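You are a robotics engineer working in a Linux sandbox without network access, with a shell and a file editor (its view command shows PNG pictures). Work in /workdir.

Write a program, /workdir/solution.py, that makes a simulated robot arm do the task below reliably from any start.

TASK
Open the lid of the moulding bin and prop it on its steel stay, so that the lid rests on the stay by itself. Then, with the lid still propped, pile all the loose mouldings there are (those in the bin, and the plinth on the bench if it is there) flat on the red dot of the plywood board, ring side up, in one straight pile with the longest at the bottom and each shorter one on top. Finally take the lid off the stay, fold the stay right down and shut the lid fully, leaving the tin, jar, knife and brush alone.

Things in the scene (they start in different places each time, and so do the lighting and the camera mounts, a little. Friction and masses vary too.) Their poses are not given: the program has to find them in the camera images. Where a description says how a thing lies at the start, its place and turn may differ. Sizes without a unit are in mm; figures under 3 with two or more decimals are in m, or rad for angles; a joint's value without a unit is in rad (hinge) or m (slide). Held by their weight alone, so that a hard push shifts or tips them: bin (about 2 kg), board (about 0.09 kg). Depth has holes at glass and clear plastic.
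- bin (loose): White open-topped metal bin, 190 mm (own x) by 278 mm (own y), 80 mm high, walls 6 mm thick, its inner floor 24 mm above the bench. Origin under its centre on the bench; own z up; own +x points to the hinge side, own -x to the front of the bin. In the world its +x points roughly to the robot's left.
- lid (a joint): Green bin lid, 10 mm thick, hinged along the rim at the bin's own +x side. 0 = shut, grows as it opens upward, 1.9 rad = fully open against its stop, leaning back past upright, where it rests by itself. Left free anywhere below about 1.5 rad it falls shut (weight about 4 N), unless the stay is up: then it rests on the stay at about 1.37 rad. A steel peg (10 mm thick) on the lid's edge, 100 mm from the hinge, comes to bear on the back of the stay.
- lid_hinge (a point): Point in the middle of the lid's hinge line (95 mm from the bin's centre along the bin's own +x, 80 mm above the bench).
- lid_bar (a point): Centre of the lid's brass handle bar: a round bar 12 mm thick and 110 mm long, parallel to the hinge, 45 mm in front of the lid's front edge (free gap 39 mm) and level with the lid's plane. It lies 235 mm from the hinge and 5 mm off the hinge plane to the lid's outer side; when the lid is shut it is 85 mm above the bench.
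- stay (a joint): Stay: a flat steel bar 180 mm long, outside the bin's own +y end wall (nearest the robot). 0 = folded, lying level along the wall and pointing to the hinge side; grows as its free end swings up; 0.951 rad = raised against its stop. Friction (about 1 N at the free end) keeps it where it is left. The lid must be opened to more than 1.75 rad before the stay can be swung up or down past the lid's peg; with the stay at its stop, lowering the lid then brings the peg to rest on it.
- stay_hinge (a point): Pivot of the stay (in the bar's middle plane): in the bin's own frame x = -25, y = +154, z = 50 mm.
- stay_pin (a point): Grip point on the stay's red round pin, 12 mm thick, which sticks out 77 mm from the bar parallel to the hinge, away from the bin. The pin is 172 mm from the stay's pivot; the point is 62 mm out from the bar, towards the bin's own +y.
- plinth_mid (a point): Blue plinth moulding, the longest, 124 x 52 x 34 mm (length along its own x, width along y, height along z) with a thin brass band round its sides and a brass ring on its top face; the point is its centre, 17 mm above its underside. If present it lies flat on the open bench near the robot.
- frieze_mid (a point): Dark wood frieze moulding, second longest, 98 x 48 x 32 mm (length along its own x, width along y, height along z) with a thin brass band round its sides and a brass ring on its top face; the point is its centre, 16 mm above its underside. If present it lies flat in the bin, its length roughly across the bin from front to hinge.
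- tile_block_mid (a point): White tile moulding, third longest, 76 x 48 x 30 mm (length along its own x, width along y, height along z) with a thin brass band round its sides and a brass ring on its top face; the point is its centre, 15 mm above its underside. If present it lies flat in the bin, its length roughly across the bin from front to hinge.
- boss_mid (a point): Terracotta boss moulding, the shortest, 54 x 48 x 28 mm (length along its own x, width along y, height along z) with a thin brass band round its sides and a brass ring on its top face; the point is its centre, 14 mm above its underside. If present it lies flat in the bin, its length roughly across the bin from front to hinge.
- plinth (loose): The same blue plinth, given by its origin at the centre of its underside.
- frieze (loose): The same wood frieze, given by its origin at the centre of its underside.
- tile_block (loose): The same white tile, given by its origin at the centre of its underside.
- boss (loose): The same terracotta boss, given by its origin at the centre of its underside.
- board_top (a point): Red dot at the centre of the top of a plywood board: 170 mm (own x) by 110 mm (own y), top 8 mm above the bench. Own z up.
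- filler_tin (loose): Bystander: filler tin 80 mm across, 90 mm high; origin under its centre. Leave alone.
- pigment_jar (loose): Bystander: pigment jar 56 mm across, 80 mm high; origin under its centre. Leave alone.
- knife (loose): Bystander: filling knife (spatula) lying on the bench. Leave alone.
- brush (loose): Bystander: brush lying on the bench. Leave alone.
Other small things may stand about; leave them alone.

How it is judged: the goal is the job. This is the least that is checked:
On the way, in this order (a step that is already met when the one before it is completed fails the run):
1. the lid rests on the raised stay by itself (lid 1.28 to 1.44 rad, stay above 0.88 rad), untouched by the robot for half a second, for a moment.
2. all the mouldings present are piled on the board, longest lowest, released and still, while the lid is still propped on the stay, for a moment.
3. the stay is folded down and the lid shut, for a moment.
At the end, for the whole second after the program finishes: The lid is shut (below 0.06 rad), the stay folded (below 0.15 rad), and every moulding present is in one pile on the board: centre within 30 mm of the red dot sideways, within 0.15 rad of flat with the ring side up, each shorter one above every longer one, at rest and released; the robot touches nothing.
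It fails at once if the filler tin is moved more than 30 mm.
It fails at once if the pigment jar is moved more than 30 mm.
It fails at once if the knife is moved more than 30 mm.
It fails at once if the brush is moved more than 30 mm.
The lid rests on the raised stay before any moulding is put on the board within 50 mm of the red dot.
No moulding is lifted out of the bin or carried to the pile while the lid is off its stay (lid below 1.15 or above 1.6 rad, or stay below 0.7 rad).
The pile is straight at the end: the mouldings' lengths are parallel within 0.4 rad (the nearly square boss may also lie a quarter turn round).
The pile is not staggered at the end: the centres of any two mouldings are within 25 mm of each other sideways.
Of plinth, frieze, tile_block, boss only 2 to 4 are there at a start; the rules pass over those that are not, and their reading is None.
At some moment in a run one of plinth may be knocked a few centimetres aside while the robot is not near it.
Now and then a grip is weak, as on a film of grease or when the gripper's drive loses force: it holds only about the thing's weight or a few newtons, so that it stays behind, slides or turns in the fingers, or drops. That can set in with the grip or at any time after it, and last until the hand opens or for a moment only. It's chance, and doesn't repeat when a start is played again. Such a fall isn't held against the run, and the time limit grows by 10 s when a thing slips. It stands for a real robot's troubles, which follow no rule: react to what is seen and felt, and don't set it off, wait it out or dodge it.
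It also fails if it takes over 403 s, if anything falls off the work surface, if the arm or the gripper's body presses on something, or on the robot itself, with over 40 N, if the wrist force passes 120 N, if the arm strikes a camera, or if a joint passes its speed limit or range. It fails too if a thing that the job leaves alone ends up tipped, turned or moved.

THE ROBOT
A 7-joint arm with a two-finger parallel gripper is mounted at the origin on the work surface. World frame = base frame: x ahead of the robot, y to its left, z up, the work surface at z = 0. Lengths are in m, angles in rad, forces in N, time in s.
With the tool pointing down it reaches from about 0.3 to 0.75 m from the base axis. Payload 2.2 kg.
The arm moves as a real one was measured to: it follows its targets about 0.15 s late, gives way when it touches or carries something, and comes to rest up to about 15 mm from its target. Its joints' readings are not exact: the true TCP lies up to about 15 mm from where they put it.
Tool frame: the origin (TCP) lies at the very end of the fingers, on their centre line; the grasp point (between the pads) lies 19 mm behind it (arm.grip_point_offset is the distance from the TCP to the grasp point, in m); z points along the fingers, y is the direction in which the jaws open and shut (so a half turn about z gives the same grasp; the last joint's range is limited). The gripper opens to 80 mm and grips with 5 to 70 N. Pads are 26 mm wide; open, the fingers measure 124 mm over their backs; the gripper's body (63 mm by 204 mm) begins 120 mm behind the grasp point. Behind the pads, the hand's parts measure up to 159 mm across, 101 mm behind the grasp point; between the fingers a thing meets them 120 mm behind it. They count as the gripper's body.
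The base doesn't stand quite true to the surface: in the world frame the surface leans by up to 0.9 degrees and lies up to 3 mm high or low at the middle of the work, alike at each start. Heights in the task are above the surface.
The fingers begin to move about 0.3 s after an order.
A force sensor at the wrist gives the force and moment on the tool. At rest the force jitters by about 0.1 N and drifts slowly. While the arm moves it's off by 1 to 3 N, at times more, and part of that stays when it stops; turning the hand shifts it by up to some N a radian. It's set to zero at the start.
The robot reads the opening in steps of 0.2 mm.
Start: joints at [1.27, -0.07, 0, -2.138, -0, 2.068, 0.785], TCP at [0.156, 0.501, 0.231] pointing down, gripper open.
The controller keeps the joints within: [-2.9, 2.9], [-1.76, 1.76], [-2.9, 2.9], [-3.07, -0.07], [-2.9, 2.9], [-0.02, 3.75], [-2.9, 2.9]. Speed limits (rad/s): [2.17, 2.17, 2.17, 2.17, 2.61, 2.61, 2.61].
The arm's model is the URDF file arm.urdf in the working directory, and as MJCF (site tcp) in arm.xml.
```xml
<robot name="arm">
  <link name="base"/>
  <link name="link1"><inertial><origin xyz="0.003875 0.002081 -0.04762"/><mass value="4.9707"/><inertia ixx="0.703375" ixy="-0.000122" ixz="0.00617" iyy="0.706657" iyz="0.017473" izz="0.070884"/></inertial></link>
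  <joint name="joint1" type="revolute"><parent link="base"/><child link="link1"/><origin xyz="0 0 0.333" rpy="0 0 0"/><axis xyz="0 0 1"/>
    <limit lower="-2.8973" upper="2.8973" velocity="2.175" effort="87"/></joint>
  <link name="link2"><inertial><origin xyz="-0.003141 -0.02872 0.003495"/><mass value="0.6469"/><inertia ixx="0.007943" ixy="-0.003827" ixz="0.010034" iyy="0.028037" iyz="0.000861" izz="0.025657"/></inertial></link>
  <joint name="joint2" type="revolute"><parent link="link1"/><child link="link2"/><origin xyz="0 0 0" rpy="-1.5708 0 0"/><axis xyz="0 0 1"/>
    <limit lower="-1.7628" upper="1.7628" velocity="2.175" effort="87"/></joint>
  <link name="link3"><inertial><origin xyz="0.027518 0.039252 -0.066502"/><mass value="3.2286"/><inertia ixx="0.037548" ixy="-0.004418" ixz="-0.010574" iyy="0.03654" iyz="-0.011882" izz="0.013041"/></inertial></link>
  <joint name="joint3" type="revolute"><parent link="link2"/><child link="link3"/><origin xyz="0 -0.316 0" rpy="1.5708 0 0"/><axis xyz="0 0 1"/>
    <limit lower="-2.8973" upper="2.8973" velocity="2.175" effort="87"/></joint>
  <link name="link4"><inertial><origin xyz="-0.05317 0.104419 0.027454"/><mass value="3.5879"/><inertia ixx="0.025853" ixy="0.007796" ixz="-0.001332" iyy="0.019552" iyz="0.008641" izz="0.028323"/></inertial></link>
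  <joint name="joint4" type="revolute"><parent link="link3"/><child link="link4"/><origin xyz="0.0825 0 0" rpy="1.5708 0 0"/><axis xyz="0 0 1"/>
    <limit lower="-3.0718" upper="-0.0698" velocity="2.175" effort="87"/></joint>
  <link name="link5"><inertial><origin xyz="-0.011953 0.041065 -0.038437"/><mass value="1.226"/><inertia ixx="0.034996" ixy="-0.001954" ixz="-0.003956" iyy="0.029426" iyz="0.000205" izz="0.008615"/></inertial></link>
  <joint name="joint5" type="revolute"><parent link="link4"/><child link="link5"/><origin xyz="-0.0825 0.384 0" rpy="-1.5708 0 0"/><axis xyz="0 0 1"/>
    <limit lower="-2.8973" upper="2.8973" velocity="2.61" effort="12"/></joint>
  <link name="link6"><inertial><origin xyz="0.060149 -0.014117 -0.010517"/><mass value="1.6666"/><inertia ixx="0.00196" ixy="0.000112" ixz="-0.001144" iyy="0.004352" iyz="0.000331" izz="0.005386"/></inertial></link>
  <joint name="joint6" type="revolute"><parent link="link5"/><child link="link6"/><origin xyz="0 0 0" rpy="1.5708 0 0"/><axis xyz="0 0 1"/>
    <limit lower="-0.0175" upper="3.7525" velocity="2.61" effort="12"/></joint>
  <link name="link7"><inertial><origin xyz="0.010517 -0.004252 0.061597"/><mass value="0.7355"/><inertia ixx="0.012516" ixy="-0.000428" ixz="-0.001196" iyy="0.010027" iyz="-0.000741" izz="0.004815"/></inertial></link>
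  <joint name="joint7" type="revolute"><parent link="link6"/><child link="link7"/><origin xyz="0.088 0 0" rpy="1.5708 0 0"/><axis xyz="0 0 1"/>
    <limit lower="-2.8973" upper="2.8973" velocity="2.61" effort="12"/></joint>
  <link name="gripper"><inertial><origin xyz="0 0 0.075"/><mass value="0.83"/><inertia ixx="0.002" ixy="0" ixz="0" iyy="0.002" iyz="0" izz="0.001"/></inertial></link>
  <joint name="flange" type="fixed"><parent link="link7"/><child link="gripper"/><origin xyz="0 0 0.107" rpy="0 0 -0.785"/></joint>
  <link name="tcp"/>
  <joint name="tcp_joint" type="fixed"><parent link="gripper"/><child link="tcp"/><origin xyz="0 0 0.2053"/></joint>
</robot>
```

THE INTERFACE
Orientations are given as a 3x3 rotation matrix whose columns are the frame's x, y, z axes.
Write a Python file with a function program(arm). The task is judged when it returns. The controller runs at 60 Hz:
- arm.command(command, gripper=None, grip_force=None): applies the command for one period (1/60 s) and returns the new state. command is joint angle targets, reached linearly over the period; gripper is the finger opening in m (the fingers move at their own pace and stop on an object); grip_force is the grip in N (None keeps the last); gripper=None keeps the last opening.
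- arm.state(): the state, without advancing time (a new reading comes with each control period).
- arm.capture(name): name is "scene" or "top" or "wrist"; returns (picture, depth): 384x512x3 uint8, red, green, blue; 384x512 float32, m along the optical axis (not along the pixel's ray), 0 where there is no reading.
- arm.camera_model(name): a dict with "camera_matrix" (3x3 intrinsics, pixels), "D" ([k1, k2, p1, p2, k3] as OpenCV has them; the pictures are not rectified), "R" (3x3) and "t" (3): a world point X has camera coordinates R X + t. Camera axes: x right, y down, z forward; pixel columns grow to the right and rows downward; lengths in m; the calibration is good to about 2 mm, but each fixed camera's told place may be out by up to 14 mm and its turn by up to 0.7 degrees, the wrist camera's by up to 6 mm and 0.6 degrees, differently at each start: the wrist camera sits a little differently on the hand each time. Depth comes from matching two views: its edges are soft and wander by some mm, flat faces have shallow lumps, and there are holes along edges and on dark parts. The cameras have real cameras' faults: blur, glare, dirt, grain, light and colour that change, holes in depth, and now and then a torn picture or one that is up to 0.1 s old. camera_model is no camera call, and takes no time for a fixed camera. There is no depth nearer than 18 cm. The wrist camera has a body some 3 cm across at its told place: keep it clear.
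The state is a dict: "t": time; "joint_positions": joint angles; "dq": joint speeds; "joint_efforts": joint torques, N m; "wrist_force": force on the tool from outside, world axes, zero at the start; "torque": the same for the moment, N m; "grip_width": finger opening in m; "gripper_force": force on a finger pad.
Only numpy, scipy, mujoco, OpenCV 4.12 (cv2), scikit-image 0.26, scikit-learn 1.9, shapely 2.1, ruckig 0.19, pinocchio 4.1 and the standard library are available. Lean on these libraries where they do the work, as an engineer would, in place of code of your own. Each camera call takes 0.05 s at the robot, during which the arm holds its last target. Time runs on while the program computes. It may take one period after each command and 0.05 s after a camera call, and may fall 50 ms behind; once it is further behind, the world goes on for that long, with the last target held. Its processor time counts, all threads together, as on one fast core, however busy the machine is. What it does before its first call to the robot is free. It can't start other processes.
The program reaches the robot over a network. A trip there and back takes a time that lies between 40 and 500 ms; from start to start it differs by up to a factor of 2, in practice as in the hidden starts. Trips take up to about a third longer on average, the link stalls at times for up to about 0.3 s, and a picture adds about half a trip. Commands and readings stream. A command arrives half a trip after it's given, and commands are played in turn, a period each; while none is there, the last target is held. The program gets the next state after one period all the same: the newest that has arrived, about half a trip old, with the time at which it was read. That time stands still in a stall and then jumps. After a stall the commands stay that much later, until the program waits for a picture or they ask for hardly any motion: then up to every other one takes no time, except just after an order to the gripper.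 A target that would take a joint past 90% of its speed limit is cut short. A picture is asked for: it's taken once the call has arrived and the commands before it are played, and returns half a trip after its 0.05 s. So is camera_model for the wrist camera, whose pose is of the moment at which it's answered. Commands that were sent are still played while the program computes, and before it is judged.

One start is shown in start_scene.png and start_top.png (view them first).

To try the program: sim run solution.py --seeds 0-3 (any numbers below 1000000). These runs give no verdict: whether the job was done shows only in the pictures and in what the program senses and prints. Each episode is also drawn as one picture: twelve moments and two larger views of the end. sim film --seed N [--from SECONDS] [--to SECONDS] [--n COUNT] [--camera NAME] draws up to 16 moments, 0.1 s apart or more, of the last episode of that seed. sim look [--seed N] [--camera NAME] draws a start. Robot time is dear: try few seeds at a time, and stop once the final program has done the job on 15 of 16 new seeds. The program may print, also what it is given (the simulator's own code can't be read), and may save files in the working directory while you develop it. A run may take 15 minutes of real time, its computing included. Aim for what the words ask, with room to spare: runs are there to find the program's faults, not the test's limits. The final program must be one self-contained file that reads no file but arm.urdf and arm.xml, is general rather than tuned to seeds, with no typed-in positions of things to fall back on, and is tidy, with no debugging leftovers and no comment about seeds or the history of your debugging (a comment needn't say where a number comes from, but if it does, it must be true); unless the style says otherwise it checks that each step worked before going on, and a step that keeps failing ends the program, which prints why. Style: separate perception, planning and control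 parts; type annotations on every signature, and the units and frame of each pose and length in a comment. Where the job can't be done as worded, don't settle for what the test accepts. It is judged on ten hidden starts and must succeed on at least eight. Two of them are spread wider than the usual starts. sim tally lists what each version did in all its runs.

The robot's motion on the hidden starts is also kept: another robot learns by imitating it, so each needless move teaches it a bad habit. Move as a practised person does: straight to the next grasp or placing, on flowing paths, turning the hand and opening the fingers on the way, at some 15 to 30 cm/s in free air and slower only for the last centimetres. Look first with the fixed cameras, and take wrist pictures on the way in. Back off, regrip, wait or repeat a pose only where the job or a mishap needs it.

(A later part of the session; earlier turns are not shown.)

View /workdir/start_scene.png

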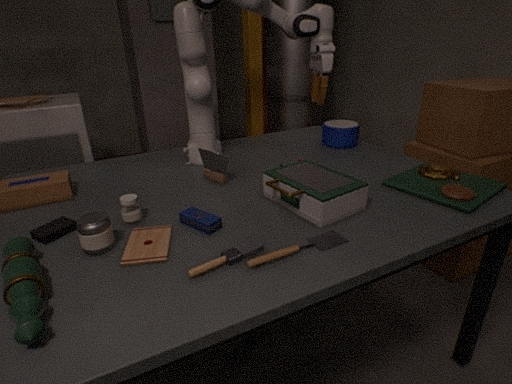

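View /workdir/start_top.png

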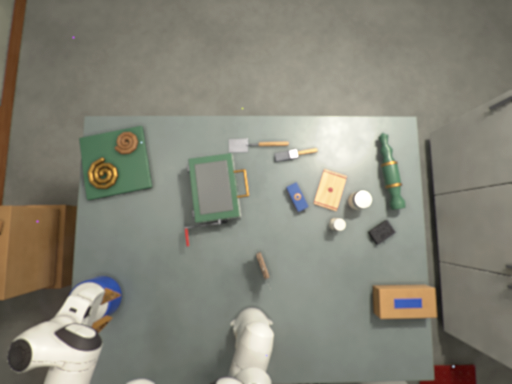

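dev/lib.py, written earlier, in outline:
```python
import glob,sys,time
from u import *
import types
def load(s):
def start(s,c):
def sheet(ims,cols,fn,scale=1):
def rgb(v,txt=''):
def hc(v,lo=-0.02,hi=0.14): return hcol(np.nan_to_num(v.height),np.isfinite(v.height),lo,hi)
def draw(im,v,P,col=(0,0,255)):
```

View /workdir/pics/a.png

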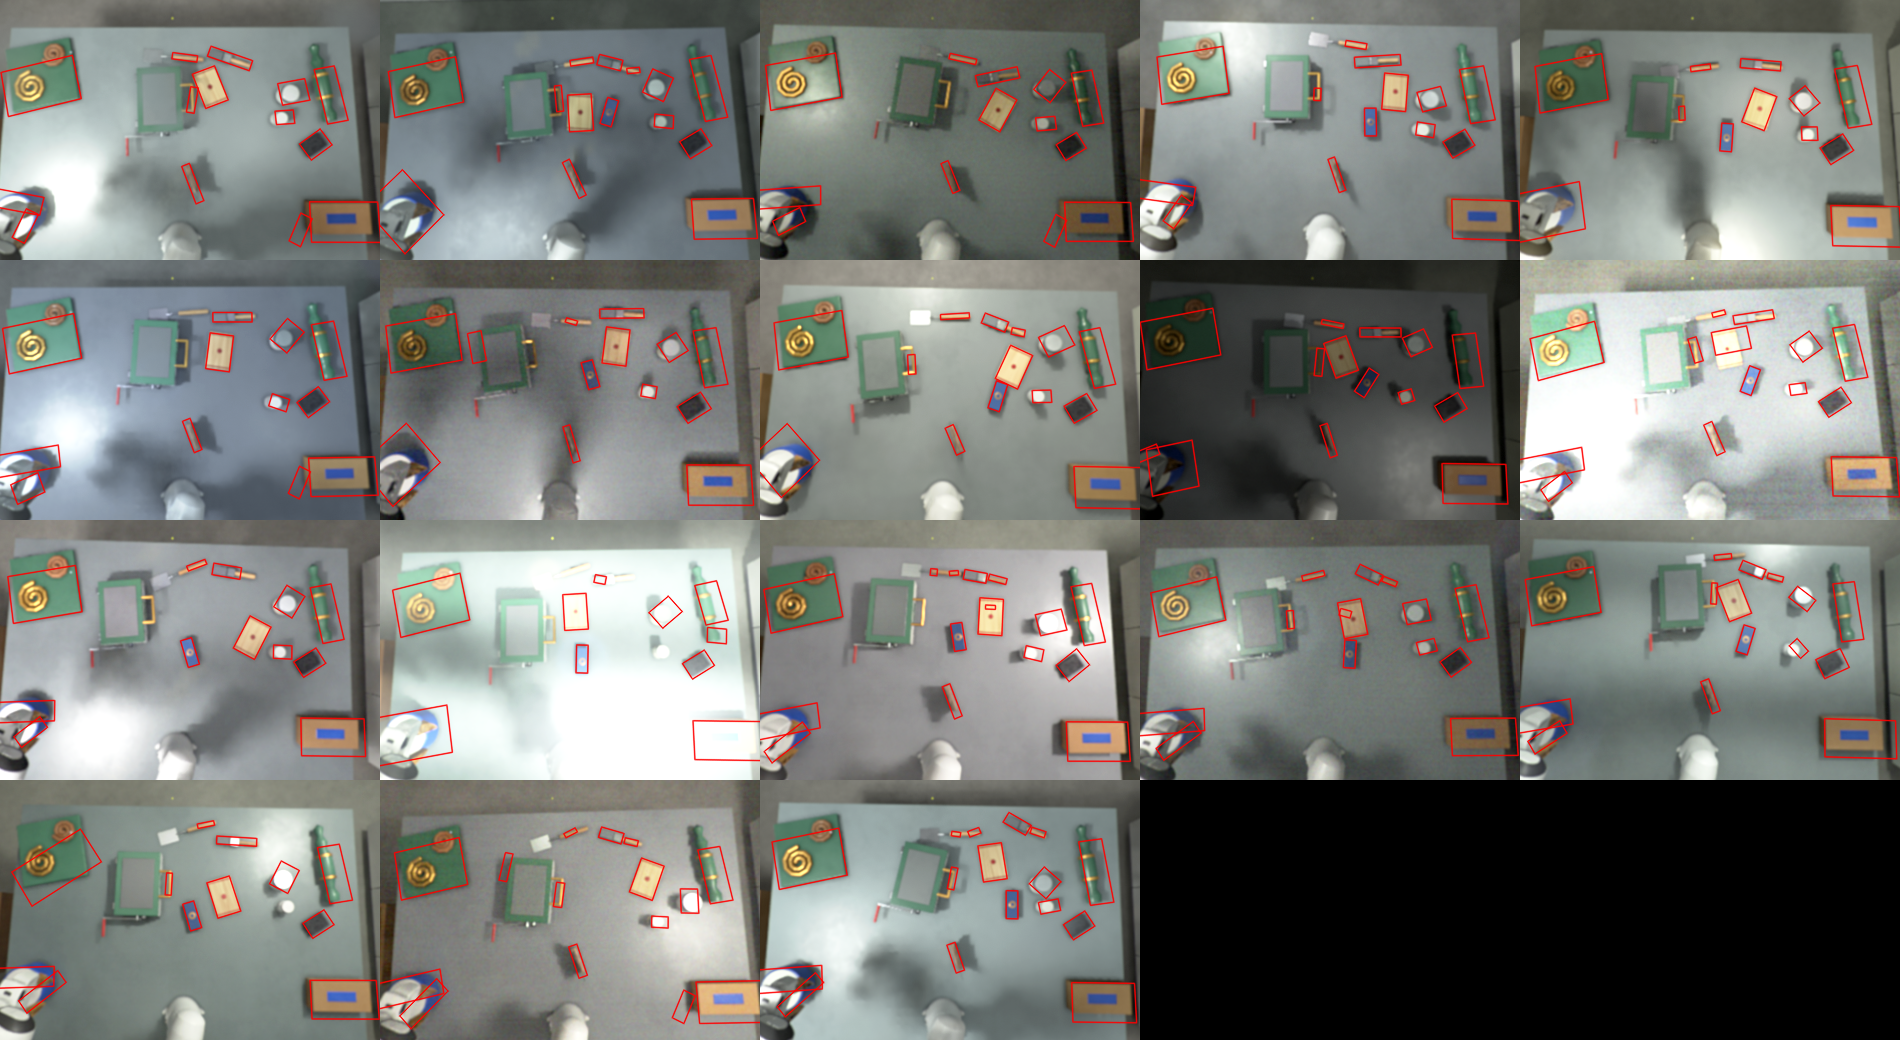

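```bash
cd /workdir; python3 - <<'E'
import sys; sys.path.insert(0,'dev')
from lib import *
R,V=load('3a');b=find_bin(V[3],find_bin(V[1]));ims=[]
def big(v,polys):
    im=cv2.resize(rgb(v),None,fx=2,fy=2,interpolation=cv2.INTER_CUBIC)
    for P in polys:
        l=v.camera.to_own(P)@v.lens.matrix.T;cv2.polylines(im,[((l[:,:2]/l[:,2:]*2+0.5)*16).astype(np.int32)],True,(0,0,255),1,cv2.LINE_AA,4)
    return im[:640,50:950]
ims.append(big(V[3],[rect(b,sx,sy,0.09 if sx>0.1 else 0.085,cx,cy) for cx,cy,sx,sy in SHUT_BIN]))
for i in (7,10,12):
    m=find_mouldings(V[i],bin_boxes(b,1.9,0)+[Box(b.moved((0.4,0,0)),(0.55,1,1))],[0.024])
    ims.append(big(V[i],[rect(b,.19,.278,.08),rect(b,.178,.266,.08)]+[rect(x.frame,*x.size[:2],x.size[2]/2) for x in m.values()]))
sheet(ims,2,'pics/a.png')
print(V[12].st['dq'],V[12].bench,V[10].bench)
E
```

View /workdir/pics/a.png

```text
[-0.0067  0.004  -0.0007  0.0015 -0.0016  0.0024 -0.0004] [-0.0144 -0.0039  0.0136] [-0.0137  0.0033  0.0121]
```

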